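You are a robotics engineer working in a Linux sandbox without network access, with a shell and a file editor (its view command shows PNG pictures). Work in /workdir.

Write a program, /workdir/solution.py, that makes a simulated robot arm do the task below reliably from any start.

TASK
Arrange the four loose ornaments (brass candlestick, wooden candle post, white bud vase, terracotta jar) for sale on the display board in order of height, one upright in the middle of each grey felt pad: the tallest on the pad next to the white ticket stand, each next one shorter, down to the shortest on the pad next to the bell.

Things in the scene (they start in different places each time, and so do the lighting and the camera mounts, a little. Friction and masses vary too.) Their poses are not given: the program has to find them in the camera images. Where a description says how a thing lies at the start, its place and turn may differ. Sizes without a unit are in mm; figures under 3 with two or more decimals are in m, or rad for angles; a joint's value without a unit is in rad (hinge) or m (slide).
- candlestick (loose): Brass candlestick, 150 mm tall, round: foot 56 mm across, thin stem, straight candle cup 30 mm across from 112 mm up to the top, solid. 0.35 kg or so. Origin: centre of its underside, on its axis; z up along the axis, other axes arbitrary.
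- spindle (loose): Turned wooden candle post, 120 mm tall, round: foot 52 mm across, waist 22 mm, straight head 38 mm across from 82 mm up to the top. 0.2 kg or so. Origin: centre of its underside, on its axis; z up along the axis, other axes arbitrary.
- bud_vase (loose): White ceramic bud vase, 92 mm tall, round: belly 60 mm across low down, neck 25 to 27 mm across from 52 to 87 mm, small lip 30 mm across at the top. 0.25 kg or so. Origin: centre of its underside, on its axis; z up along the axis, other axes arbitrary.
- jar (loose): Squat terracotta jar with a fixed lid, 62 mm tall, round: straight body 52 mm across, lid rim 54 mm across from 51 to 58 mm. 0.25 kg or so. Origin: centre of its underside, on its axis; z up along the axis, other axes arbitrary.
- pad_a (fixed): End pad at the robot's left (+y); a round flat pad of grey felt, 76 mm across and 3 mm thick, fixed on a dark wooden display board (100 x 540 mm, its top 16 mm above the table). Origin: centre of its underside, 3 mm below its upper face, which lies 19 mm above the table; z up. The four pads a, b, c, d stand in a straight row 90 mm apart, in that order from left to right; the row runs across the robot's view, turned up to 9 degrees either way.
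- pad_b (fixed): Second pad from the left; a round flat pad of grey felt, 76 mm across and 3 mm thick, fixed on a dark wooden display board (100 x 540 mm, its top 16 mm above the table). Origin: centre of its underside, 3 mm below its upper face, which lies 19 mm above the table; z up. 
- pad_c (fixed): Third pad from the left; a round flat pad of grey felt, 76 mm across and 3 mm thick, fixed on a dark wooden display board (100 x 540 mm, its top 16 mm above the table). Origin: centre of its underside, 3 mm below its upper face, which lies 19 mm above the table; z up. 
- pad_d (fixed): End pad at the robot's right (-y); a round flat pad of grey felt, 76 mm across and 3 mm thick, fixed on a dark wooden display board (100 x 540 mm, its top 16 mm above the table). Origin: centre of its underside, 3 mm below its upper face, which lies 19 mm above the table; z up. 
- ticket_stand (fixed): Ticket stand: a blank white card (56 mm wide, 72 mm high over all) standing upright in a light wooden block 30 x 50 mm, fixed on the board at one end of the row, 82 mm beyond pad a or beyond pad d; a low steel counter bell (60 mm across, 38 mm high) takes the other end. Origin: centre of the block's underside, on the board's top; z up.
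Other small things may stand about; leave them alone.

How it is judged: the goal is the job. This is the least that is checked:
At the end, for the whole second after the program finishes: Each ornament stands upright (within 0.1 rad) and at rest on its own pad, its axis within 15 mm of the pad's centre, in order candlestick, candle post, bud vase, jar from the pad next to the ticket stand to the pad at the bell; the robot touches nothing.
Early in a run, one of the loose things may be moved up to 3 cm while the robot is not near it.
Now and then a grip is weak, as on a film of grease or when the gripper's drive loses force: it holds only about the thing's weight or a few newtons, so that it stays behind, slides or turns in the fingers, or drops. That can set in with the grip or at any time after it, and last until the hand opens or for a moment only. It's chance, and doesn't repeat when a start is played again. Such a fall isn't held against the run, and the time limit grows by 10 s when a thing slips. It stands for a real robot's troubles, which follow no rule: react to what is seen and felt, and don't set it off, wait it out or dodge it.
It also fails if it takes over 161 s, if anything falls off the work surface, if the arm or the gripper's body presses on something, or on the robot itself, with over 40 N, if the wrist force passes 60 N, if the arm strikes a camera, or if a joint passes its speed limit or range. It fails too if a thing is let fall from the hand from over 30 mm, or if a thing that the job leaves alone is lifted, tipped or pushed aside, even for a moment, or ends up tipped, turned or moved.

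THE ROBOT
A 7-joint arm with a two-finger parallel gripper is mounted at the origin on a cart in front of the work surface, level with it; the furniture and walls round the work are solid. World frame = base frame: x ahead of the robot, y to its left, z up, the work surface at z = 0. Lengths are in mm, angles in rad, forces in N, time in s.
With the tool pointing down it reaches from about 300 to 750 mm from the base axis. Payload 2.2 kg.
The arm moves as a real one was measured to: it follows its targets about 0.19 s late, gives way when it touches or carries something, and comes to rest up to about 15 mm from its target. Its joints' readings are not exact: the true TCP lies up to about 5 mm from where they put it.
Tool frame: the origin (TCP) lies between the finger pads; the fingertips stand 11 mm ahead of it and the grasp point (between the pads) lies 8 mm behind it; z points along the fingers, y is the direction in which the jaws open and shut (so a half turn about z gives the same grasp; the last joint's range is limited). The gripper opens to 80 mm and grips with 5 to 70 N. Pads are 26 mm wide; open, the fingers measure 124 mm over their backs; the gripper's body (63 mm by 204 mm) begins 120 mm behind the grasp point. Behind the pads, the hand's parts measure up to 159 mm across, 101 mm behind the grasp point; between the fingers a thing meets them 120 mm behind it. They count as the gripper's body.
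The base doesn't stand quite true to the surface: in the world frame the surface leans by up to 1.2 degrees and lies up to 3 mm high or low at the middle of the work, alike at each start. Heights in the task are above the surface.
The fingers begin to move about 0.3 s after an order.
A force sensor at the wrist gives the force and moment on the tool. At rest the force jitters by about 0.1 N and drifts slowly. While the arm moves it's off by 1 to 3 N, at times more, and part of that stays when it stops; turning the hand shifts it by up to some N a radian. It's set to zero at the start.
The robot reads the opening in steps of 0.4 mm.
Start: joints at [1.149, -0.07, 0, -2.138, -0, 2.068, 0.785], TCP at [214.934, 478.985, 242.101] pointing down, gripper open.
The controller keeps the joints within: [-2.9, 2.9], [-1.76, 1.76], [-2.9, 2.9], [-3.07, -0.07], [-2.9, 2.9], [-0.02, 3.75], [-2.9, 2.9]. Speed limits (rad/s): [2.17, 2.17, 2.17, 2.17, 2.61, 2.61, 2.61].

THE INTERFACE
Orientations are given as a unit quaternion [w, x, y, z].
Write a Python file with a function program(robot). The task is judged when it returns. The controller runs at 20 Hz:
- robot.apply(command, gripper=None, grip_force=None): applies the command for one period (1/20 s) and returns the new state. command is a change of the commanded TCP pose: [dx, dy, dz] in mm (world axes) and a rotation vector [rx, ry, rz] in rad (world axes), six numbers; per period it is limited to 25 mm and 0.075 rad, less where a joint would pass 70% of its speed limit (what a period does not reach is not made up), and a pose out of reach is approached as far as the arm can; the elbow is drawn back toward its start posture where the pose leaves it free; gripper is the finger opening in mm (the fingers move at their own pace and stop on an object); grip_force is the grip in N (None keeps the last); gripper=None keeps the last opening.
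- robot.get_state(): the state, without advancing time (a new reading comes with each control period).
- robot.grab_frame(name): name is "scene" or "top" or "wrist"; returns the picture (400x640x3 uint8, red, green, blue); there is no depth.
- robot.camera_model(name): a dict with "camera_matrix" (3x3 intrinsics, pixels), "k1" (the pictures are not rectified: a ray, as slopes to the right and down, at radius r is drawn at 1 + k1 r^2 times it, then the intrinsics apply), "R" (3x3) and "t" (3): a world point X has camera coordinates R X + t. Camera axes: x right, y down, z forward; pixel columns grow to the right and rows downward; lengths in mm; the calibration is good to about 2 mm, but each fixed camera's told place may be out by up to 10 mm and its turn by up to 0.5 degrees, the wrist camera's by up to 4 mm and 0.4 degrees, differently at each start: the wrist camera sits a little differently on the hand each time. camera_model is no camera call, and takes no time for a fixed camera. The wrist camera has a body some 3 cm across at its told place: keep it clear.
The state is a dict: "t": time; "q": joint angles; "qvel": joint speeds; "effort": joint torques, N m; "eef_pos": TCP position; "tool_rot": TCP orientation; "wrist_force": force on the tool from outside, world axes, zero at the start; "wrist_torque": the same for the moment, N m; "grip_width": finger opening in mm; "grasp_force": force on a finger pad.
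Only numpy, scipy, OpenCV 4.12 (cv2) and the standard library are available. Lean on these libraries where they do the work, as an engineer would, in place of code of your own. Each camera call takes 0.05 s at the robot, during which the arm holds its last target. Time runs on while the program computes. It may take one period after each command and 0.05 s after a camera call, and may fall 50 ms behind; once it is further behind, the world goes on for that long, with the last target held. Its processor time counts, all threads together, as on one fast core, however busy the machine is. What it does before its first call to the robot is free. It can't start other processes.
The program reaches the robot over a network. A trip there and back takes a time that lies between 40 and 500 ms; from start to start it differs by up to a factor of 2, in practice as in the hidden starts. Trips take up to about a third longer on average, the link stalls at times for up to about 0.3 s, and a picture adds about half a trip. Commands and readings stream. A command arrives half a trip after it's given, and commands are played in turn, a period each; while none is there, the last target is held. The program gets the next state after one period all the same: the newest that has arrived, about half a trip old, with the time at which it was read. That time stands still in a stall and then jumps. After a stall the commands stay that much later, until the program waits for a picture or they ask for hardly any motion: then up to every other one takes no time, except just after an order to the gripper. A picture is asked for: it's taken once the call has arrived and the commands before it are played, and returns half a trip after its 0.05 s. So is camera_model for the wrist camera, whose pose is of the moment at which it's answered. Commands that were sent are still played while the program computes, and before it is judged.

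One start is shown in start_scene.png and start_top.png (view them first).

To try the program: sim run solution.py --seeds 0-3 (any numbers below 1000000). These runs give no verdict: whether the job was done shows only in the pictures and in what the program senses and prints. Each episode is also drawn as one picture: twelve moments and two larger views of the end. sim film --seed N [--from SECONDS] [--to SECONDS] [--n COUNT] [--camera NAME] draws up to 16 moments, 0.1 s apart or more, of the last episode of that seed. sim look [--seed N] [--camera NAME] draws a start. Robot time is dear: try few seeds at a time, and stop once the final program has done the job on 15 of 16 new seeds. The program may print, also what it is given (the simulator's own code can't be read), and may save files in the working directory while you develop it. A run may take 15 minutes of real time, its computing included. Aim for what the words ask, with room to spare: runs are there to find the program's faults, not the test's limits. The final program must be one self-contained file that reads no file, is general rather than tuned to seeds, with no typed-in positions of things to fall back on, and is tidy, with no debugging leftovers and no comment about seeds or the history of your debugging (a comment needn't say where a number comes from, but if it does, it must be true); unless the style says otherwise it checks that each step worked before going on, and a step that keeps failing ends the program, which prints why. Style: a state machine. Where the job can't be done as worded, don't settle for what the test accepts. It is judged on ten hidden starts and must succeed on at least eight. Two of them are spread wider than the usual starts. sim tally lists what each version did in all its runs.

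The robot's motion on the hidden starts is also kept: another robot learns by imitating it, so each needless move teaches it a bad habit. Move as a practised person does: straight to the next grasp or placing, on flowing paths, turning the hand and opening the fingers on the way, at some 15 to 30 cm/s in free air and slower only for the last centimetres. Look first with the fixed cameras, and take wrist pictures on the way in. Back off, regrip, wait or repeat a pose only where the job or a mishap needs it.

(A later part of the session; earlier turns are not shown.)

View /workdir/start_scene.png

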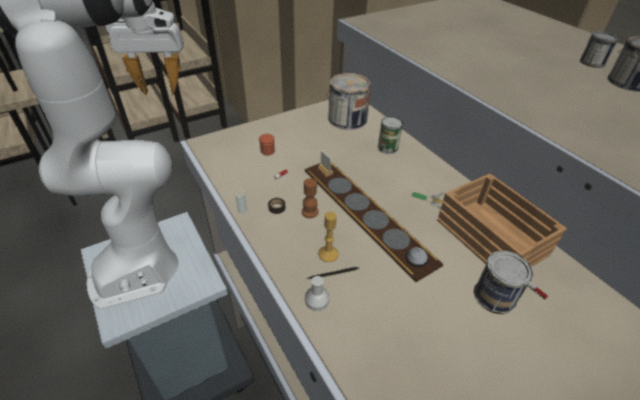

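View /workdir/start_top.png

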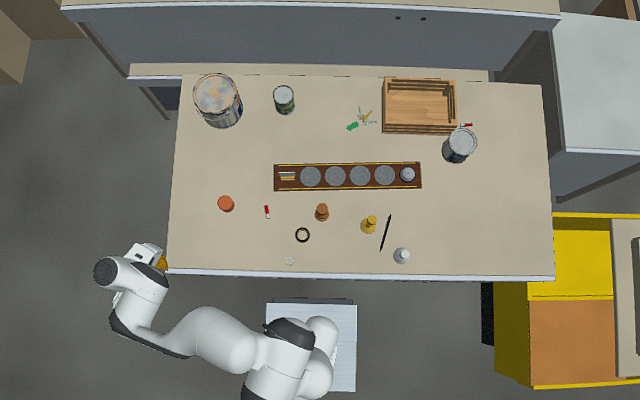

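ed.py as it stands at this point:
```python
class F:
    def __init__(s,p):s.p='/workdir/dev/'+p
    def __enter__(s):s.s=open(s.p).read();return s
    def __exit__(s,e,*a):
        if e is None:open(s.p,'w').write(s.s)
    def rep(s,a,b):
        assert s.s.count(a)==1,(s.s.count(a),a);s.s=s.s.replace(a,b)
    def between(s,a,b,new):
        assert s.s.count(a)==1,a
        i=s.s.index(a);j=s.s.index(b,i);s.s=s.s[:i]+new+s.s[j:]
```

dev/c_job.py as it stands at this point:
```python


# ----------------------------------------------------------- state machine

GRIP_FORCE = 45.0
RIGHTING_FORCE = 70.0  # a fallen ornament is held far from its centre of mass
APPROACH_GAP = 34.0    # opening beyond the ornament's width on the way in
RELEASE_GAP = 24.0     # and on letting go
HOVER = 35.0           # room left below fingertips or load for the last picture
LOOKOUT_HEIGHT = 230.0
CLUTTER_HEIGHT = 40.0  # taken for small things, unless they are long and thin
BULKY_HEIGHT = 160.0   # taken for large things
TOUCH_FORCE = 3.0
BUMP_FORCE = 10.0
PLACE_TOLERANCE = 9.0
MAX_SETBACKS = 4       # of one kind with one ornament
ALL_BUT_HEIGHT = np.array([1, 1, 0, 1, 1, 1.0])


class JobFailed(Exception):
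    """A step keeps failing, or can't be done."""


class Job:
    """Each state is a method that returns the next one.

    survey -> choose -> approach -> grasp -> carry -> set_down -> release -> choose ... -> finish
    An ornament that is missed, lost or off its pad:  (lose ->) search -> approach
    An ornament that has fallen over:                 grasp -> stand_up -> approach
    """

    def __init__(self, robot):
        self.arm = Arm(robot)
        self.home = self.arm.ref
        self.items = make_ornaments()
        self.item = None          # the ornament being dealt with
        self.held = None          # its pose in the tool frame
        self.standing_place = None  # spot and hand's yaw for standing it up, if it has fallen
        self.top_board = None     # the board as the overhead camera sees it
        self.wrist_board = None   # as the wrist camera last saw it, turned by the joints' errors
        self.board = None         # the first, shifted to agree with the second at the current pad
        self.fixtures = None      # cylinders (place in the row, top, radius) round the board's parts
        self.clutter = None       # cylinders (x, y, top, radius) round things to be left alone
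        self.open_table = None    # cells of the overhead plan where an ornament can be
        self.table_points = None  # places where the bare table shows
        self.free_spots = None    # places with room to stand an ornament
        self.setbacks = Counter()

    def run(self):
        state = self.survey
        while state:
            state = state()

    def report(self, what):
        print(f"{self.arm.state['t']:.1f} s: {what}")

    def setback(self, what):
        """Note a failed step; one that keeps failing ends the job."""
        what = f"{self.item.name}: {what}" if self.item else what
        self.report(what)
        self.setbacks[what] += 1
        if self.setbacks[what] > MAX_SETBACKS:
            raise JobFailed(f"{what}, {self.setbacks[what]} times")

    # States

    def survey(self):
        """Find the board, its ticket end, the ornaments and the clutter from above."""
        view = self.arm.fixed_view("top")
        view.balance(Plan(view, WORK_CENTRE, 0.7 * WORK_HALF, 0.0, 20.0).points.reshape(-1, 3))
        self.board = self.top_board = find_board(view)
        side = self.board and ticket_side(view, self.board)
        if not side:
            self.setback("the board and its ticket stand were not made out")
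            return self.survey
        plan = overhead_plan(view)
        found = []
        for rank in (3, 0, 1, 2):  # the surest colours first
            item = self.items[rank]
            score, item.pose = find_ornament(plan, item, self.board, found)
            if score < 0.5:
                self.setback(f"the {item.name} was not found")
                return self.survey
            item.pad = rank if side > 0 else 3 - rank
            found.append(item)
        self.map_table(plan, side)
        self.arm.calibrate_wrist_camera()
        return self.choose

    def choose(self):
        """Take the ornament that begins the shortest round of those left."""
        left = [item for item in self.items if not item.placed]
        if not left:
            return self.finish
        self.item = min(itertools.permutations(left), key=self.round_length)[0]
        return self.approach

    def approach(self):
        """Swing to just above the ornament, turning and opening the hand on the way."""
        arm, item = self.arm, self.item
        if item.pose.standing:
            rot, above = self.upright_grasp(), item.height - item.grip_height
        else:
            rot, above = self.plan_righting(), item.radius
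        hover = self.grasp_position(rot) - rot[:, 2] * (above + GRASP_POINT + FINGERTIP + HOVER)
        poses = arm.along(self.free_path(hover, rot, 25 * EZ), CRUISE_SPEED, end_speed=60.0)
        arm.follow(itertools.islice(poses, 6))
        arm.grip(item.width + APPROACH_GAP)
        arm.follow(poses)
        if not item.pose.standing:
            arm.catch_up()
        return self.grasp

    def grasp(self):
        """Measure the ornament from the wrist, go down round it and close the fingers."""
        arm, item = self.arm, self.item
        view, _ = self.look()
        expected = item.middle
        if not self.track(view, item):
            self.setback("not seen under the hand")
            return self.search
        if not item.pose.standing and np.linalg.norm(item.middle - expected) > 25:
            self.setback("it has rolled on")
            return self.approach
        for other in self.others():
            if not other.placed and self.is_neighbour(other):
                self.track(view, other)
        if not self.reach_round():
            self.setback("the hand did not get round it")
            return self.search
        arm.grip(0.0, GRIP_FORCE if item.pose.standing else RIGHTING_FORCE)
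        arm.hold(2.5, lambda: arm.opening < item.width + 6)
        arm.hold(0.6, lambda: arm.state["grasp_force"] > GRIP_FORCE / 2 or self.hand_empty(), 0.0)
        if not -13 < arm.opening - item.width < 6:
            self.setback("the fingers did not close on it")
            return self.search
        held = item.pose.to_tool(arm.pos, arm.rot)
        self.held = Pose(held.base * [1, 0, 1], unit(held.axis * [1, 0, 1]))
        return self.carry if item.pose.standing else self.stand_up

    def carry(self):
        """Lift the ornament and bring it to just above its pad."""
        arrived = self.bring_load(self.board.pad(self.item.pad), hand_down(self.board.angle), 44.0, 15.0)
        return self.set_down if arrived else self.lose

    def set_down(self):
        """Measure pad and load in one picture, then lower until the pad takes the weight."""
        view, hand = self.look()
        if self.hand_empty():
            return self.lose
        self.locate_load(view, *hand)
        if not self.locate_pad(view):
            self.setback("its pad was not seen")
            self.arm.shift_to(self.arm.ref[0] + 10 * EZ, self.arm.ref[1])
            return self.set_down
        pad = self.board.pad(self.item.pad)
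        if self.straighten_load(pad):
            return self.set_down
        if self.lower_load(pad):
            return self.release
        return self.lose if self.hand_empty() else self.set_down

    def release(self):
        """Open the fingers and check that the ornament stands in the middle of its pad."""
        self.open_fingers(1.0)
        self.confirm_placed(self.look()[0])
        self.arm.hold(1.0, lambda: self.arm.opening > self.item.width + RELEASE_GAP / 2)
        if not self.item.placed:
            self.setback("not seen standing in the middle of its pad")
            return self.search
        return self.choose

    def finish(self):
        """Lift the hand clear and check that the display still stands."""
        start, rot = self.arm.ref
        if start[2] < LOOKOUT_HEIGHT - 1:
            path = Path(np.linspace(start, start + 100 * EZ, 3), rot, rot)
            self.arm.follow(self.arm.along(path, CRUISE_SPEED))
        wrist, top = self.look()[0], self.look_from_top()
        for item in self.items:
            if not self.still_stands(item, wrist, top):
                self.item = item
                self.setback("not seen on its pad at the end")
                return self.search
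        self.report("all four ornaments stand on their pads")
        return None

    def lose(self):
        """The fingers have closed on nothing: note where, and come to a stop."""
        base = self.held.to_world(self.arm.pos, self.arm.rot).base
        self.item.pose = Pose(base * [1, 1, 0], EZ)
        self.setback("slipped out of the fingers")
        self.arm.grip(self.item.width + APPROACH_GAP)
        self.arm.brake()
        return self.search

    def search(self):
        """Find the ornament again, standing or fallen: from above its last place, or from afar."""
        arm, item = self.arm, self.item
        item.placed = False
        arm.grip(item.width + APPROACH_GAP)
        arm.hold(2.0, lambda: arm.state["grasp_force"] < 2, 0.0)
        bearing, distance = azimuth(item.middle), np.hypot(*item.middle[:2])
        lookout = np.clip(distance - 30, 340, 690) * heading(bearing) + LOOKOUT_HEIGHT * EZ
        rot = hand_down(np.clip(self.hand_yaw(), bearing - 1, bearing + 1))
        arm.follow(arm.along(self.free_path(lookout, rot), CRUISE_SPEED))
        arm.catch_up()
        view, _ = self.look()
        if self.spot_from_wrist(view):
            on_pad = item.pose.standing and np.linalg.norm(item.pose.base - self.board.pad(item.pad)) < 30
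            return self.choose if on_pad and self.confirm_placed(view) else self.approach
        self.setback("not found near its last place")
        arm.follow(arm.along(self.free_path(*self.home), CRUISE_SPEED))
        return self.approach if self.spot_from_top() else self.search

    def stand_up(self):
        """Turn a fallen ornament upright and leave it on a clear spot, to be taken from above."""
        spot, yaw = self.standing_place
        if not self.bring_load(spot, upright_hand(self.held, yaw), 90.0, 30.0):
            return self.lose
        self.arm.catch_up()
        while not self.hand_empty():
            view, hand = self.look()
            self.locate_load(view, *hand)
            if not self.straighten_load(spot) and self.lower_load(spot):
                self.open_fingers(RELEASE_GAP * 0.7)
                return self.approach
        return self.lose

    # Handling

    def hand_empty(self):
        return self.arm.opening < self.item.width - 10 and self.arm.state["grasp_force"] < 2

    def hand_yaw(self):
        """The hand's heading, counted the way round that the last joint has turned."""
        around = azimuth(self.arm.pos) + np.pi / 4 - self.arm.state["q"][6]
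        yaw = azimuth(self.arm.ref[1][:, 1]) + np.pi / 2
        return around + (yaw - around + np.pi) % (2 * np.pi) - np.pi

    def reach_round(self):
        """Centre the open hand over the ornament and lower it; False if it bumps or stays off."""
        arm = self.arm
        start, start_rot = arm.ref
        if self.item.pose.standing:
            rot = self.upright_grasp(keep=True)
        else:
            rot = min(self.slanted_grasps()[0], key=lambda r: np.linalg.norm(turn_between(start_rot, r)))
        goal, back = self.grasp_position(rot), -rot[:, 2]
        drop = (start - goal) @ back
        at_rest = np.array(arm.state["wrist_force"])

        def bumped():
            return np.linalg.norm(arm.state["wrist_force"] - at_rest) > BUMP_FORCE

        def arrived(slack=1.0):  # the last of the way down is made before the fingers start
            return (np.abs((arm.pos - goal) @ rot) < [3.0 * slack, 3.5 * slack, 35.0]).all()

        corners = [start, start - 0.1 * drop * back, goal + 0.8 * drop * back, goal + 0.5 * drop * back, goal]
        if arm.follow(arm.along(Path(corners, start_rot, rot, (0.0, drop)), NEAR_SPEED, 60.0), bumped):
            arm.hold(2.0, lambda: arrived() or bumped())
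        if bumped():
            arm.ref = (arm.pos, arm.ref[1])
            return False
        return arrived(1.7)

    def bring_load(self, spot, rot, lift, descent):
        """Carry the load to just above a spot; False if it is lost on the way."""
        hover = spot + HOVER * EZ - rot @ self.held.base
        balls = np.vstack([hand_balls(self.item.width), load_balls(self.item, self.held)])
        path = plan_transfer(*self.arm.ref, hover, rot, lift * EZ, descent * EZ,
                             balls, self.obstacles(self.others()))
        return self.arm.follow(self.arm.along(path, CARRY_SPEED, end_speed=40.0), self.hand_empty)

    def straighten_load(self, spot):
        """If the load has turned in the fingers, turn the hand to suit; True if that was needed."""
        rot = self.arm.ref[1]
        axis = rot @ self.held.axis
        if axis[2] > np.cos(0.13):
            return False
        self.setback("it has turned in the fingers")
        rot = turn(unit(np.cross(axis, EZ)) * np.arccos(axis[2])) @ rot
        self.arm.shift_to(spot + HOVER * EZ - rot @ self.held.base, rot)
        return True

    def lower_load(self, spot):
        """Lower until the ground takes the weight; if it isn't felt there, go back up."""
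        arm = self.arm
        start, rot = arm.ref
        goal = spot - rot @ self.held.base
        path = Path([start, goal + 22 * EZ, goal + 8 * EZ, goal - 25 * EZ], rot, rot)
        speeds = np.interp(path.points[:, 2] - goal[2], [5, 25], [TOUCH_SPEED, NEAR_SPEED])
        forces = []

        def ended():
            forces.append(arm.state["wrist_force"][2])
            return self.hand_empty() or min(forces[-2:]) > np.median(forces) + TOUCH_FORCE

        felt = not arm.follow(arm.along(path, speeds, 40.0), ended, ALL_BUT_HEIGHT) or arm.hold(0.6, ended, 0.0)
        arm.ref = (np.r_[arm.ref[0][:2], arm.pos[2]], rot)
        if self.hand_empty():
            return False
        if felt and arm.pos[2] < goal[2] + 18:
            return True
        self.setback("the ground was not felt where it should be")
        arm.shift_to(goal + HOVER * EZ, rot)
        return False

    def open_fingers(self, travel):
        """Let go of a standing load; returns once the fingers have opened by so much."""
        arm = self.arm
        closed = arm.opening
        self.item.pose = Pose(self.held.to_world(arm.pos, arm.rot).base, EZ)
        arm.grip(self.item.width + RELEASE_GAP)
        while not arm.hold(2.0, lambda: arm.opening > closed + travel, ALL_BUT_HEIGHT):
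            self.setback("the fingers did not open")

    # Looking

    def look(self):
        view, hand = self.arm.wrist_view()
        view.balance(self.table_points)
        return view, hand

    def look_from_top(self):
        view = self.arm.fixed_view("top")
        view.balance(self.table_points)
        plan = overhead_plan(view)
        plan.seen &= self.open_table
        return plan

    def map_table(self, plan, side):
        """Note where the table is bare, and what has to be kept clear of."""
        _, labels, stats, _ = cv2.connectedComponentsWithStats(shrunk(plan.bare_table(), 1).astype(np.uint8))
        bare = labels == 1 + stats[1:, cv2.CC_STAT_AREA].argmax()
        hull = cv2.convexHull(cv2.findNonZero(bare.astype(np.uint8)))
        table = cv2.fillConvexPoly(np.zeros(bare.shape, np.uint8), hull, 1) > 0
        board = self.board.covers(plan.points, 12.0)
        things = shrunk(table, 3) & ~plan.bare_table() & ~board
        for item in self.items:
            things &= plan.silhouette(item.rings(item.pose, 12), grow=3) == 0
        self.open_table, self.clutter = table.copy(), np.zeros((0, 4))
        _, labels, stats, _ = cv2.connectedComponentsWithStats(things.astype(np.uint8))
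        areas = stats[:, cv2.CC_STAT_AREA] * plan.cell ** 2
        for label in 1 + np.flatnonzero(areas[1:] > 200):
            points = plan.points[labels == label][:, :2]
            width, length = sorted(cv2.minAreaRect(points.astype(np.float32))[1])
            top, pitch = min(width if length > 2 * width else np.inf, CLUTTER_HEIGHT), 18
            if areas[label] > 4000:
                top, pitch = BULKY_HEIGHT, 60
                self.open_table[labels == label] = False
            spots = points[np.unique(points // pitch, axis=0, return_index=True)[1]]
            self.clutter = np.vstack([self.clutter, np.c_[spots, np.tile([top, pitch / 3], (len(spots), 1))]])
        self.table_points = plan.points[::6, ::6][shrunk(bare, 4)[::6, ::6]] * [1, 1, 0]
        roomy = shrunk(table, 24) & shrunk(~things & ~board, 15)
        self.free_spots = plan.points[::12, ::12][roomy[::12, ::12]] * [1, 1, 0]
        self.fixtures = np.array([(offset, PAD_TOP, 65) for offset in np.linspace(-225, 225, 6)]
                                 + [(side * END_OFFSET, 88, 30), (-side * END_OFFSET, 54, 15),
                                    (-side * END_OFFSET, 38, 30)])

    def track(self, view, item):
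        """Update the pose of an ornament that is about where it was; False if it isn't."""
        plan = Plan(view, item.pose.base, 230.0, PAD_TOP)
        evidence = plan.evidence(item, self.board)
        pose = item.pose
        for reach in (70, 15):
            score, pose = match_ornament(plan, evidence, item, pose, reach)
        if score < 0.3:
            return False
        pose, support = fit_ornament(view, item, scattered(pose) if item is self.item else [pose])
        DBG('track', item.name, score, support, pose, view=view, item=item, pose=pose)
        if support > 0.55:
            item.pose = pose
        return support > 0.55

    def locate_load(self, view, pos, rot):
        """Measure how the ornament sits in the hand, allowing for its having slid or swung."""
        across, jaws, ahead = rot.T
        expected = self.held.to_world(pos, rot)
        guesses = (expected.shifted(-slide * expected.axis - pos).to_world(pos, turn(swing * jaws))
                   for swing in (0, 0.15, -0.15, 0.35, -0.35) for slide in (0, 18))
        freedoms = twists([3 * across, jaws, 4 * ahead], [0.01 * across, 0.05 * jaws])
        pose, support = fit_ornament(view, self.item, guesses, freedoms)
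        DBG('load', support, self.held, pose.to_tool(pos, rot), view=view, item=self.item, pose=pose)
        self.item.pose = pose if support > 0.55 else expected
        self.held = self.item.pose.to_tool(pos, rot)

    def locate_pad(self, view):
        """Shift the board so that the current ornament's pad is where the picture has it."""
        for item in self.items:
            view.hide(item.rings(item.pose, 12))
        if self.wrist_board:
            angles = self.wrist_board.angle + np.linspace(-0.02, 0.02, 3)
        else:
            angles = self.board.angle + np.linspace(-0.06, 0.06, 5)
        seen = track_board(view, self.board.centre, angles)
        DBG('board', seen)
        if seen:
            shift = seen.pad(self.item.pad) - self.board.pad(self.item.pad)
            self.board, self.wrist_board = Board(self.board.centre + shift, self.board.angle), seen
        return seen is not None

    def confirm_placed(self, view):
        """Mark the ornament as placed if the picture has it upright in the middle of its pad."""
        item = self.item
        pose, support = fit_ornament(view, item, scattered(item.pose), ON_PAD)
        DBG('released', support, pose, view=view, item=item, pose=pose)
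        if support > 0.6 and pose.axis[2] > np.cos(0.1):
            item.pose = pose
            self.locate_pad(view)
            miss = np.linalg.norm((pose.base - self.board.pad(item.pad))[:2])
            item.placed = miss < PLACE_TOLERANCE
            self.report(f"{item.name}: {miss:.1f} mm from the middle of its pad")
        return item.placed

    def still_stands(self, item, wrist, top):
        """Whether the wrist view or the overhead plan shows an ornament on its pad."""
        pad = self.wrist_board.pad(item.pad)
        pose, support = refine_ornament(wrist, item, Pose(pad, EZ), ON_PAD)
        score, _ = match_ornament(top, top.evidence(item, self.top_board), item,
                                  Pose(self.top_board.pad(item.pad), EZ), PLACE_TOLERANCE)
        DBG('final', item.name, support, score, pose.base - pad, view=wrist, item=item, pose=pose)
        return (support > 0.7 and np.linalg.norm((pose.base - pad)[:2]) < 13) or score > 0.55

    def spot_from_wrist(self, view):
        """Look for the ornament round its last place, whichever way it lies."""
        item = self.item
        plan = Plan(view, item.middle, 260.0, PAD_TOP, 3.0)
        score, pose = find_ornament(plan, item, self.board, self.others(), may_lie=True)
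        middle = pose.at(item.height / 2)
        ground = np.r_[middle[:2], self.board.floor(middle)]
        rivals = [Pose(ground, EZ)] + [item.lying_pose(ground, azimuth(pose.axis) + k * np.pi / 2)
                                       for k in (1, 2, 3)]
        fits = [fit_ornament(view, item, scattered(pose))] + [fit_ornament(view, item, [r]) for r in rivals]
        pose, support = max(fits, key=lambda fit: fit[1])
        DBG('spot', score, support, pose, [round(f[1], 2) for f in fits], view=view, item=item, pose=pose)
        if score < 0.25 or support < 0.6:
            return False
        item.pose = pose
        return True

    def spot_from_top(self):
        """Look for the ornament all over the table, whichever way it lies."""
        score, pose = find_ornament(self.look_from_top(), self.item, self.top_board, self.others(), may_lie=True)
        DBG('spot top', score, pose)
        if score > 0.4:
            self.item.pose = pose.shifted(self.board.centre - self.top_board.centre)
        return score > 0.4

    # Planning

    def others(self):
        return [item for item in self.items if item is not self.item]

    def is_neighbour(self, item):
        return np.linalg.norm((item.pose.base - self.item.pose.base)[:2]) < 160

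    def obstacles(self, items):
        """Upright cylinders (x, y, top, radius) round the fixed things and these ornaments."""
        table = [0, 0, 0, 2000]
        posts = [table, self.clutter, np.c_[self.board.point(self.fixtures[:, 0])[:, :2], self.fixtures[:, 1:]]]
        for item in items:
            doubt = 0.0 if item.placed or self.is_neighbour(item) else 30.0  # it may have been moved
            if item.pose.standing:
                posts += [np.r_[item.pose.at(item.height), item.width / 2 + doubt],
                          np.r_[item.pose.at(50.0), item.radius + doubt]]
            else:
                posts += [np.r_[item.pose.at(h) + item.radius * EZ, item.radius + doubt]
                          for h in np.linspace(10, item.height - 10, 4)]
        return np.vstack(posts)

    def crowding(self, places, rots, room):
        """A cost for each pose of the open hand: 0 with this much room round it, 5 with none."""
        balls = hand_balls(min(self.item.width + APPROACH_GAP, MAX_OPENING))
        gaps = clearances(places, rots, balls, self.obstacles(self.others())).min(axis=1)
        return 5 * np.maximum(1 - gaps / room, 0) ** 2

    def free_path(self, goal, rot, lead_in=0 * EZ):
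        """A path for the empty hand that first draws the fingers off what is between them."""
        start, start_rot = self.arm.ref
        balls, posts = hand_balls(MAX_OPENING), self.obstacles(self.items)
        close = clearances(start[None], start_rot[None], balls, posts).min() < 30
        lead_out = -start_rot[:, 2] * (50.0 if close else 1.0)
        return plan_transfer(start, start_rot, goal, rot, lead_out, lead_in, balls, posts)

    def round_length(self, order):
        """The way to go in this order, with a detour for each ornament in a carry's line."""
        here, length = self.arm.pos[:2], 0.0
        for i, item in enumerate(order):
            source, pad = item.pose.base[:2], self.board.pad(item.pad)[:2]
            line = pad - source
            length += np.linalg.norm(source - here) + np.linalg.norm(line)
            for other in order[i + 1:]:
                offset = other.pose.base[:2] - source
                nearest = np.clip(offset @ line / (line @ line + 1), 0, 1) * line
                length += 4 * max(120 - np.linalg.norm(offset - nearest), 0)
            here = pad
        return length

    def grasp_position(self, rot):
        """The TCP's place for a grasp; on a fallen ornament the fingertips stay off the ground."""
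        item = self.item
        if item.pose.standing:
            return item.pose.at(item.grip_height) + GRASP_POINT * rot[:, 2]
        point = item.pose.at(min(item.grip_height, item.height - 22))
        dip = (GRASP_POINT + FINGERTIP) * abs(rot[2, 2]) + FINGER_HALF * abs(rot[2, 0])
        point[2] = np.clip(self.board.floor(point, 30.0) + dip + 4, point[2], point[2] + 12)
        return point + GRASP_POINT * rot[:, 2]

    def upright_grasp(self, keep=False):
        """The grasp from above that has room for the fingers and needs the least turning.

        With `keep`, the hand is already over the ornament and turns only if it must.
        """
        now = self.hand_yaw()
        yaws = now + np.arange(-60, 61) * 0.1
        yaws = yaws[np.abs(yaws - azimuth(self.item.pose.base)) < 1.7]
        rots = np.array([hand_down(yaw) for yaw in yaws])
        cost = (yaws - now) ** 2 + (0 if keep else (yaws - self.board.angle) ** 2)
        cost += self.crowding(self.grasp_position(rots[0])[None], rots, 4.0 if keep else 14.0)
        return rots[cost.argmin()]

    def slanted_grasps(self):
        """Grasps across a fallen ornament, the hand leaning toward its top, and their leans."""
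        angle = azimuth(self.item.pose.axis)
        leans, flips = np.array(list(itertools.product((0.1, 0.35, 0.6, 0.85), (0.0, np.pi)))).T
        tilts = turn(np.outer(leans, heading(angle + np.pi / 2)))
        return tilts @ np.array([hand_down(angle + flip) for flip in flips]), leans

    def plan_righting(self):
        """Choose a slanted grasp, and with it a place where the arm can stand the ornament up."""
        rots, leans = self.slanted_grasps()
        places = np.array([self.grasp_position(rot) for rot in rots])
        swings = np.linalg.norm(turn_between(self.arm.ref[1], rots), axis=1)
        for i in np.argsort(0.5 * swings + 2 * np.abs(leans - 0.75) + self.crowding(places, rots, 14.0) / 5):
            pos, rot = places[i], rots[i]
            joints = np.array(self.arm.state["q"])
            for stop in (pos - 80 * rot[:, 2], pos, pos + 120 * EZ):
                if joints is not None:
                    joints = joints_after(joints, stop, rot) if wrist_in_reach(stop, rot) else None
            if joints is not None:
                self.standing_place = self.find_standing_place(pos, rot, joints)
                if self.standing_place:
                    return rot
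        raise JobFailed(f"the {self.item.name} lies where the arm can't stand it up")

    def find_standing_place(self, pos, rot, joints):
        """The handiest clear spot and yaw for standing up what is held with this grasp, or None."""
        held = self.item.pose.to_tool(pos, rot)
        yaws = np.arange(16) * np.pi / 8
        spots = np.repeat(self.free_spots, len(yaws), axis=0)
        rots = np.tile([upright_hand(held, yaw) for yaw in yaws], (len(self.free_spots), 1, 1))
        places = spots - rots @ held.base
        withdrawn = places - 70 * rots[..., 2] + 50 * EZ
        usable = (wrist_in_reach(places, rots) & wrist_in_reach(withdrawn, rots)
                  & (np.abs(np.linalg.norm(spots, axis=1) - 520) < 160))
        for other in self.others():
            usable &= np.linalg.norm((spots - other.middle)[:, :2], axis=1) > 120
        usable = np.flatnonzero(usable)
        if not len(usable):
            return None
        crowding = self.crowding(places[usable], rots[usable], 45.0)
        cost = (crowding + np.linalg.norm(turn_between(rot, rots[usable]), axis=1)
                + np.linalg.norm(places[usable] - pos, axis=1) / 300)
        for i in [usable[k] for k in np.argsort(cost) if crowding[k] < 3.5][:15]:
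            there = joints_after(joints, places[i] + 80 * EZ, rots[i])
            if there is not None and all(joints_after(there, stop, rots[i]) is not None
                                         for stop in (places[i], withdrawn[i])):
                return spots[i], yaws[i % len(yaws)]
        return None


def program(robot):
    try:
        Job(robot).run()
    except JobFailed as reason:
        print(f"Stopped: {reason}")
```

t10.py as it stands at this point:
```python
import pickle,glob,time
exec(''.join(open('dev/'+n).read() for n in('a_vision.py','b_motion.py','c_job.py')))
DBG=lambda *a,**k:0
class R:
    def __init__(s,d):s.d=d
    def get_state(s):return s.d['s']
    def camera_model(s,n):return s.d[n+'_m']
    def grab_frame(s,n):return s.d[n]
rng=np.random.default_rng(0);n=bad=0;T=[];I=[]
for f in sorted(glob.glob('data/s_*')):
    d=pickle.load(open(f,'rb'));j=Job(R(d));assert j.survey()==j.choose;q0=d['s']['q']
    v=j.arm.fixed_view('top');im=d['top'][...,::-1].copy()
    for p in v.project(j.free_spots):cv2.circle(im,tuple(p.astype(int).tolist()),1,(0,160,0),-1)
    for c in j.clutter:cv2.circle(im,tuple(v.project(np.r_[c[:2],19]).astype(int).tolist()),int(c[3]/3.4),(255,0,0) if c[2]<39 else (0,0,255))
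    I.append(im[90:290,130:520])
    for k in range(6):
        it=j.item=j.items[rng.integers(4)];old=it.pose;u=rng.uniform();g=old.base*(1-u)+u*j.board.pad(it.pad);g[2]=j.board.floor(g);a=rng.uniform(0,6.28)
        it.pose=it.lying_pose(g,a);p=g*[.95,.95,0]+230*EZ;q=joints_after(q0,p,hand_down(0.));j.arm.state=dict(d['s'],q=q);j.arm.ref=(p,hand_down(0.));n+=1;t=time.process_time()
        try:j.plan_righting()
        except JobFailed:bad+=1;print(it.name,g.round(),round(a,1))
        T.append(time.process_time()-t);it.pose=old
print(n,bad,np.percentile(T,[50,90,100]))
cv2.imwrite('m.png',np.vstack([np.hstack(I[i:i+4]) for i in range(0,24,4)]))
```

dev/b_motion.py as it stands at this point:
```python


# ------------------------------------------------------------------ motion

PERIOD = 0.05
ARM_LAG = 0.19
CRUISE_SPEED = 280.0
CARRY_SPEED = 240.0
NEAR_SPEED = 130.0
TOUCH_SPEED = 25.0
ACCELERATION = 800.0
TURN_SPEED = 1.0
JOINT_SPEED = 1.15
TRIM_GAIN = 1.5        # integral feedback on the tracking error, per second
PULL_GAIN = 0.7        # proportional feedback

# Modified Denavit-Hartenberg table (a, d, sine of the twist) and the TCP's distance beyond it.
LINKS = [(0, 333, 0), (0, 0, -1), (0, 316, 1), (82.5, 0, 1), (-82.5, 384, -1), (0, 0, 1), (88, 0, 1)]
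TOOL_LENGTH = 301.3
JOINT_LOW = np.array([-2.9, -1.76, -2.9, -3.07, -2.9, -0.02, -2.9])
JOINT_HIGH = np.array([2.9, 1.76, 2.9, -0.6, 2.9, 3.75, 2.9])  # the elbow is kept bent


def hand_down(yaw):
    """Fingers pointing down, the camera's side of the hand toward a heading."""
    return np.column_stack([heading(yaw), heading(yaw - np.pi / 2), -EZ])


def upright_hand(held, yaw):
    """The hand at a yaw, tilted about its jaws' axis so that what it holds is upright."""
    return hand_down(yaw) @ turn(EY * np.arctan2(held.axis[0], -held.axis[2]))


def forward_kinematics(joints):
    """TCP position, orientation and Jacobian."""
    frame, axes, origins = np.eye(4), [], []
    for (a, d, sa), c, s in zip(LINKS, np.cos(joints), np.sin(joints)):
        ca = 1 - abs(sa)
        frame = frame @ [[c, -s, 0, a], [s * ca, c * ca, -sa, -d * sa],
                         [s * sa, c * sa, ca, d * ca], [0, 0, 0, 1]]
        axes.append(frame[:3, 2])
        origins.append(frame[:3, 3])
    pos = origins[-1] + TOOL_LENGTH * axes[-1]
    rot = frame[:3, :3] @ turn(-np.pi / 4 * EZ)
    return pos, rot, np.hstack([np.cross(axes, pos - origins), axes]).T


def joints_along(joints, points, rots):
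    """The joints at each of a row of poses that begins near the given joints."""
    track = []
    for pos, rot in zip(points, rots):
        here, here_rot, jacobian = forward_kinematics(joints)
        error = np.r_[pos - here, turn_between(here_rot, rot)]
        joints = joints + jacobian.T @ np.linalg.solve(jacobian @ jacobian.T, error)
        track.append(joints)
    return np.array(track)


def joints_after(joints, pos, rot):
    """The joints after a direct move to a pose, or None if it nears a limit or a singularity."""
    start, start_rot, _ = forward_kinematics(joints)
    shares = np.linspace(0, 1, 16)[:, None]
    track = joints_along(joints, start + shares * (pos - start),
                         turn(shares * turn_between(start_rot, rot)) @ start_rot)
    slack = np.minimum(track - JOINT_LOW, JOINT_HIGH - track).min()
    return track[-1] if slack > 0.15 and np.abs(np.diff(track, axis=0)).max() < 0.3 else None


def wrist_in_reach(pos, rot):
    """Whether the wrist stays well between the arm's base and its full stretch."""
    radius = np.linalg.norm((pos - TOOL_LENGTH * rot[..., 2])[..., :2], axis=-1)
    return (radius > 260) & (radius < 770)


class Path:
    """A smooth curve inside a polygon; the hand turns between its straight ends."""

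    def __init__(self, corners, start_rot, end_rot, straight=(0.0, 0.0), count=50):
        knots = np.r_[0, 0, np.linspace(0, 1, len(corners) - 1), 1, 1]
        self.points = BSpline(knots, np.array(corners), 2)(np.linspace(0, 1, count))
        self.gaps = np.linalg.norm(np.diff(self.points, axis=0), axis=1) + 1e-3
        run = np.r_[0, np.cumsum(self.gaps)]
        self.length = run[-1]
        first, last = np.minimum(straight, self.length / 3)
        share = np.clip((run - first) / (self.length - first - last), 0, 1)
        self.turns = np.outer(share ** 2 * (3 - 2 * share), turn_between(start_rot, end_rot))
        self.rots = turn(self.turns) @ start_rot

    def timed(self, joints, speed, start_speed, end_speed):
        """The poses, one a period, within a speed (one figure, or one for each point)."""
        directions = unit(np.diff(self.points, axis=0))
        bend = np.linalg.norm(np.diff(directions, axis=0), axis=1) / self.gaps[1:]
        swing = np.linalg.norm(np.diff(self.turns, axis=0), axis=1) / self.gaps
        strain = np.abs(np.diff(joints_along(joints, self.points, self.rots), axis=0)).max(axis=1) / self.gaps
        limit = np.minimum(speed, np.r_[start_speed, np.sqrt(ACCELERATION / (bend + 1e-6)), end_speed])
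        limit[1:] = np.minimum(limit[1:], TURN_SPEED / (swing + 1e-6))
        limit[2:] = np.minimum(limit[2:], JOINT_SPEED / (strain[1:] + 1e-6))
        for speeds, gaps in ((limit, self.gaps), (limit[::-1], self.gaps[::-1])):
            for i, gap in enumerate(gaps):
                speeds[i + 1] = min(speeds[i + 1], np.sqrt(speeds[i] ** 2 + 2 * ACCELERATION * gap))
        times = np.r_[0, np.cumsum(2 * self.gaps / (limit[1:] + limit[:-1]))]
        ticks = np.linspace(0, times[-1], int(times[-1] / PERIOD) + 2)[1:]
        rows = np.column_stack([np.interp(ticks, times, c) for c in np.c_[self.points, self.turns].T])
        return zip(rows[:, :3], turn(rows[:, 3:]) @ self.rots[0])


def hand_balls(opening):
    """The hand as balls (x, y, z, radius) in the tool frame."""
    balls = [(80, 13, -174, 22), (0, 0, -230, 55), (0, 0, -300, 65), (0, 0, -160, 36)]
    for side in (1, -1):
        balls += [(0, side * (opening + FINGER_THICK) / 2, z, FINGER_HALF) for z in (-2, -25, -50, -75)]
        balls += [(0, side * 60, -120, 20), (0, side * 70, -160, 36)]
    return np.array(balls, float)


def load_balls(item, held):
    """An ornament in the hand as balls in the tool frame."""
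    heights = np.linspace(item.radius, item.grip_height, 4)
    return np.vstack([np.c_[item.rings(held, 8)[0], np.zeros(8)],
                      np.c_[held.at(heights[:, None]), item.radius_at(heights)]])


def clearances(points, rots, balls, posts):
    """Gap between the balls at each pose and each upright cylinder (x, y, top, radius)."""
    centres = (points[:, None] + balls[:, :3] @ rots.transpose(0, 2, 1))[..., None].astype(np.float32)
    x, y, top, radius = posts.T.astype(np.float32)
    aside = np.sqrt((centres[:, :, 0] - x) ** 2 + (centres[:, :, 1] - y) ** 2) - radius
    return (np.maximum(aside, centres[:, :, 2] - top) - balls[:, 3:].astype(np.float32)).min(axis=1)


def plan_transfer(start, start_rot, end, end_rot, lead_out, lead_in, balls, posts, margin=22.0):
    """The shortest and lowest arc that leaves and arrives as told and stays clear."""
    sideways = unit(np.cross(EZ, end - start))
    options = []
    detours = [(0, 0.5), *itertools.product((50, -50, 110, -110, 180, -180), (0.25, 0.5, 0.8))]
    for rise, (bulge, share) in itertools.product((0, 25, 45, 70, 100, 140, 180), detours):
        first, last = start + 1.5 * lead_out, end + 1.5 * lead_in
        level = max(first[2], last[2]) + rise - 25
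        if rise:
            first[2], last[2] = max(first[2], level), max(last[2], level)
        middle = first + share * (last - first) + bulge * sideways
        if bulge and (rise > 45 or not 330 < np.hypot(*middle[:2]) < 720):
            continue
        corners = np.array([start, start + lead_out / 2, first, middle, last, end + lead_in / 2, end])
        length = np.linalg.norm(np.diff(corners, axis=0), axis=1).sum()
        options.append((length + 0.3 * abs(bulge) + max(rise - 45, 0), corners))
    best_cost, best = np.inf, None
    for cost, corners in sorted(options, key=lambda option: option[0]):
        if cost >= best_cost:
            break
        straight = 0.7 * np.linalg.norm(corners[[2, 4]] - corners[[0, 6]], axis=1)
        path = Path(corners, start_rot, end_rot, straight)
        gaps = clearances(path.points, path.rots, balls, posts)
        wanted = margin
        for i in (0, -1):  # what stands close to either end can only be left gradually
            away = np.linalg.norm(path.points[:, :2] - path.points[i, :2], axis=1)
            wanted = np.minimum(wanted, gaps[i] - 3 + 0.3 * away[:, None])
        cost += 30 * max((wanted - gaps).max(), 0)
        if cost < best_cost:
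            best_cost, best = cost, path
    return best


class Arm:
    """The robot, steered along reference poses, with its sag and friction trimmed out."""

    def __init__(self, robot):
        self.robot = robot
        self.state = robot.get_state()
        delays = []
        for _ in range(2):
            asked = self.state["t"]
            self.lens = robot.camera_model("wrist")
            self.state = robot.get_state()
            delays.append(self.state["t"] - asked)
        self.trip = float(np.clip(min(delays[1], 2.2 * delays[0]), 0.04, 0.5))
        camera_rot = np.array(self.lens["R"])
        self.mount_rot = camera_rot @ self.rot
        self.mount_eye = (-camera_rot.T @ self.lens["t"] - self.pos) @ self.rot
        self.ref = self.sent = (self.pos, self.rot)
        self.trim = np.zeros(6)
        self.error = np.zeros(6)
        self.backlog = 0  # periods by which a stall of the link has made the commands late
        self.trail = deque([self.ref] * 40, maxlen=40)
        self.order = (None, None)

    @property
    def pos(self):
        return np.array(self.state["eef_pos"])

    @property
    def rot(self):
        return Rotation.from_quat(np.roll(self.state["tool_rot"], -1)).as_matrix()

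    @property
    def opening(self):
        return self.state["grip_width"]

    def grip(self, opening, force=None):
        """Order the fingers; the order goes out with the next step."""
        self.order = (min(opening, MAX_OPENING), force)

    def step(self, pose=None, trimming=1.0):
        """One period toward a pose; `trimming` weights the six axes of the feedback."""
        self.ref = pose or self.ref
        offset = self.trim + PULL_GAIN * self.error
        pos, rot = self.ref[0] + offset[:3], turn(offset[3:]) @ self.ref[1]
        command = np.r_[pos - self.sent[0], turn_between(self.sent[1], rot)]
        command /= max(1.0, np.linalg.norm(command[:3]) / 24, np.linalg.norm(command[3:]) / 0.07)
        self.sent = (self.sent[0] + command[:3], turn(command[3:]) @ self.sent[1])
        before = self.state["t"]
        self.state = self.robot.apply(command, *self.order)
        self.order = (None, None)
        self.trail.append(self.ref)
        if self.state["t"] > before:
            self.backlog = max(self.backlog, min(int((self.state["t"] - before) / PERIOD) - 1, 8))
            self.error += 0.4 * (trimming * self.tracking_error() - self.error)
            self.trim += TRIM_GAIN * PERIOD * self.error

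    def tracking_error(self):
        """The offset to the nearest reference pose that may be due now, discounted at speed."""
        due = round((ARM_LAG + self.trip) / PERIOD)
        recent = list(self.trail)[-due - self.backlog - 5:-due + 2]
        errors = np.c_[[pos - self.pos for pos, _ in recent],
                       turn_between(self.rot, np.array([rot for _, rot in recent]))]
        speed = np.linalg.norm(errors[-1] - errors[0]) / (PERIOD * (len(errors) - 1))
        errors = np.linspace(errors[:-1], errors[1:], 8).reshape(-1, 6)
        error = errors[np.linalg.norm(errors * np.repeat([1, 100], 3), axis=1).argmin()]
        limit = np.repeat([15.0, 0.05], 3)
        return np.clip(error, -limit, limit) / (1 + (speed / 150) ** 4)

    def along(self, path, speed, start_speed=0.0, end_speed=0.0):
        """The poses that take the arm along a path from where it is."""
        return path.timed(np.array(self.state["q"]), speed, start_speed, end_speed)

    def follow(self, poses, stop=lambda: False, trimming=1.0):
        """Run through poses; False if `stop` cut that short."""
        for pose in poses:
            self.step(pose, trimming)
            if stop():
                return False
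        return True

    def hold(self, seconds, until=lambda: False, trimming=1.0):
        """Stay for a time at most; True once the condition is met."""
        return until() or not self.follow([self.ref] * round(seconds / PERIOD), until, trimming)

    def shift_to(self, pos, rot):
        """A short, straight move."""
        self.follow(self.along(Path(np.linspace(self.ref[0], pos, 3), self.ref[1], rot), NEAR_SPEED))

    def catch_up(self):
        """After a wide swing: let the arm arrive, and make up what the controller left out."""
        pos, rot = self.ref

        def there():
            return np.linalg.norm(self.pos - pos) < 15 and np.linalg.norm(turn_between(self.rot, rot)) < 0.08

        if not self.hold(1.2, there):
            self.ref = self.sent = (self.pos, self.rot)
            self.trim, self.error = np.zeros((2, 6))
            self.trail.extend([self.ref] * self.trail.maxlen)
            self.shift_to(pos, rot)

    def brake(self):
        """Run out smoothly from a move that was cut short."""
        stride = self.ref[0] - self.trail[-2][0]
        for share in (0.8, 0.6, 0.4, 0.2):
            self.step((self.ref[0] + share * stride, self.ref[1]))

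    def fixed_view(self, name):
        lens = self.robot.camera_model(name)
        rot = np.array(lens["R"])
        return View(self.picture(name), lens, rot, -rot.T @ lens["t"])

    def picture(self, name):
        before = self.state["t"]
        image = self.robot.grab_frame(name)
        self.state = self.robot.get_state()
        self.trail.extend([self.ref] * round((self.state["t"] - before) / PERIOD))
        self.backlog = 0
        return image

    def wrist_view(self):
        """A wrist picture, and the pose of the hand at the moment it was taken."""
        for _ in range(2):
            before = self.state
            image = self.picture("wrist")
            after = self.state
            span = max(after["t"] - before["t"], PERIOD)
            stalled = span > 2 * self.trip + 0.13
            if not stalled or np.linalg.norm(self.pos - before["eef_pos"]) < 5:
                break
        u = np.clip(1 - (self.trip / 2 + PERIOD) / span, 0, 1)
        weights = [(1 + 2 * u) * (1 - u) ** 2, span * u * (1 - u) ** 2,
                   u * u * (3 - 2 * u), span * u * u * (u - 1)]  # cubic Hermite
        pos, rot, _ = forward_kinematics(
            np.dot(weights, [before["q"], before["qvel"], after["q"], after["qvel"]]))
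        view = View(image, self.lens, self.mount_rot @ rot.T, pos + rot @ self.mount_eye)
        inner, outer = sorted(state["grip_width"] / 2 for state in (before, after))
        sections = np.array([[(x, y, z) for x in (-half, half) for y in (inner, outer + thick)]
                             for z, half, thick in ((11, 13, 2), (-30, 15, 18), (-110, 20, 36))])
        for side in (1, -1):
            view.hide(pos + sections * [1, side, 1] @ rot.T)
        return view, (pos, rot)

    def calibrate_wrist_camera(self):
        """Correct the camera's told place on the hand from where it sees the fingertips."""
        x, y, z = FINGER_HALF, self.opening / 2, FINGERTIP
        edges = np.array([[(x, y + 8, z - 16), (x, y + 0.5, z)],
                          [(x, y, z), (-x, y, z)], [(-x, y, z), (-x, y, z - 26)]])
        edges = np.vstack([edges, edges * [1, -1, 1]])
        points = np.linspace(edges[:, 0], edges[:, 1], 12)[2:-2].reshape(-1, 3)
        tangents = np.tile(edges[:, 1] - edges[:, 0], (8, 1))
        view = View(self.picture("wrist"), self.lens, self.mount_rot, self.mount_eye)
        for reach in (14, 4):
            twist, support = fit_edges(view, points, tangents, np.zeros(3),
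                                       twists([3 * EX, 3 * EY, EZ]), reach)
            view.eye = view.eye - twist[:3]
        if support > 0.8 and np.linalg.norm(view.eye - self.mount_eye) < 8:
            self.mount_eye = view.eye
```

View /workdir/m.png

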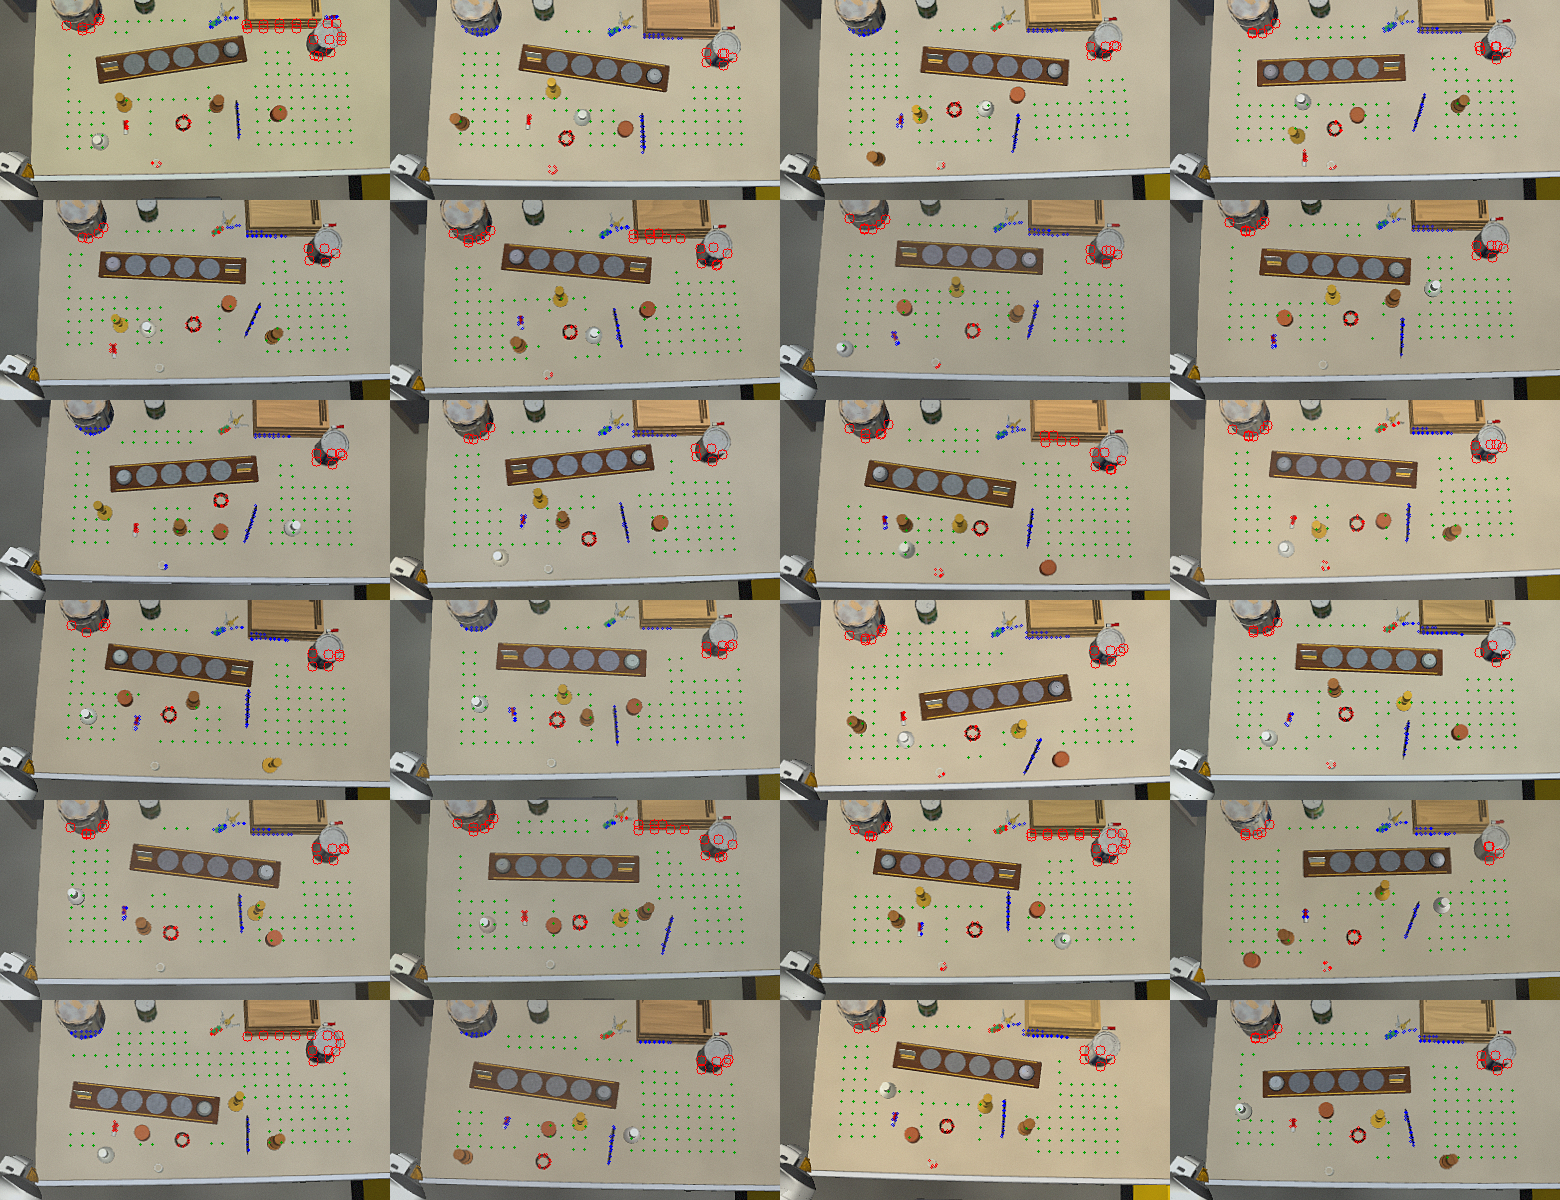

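```bash
cd /workdir; python3 - <<'E'
from ed import F
with F('c_job.py') as f:
    f.rep("            if areas[label] > 4000:\n","            if areas[label] > 4000 or label in labels[:, -1]:  # large, or running on out of the plan\n")
    f.rep("        for i in [usable[k] for k in np.argsort(cost) if crowding[k] < 3.5][:15]:\n","""        ranked = np.array([usable[k] for k in np.argsort(cost) if crowding[k] < 3.5], int)
        kinds = np.c_[ranked % len(yaws), spots[ranked, 1] // 250]  # one try for each yaw and area
        for i in ranked[np.sort(np.unique(kinds, axis=0, return_index=True)[1])]:
""")
    f.rep("(0.1, 0.35, 0.6, 0.85)","(0.1, 0.3, 0.5, 0.7, 0.9)")
with F('b_motion.py') as f:
    f.rep("(radius < 770)","(radius < 785)")
E
OMP_NUM_THREADS=1 python3 t10.py
```

```text
bud vase [573. 138.  19.] 0.4
bud vase [575. 190.   0.] 3.3
jar [667. 199.  19.] 6.1
jar [495.  50.  19.] 3.6
bud vase [575. 176.   0.] 3.2
jar [451.  74.   0.] 3.5
144 6 [0.05303119 0.12109073 0.35920812]
```

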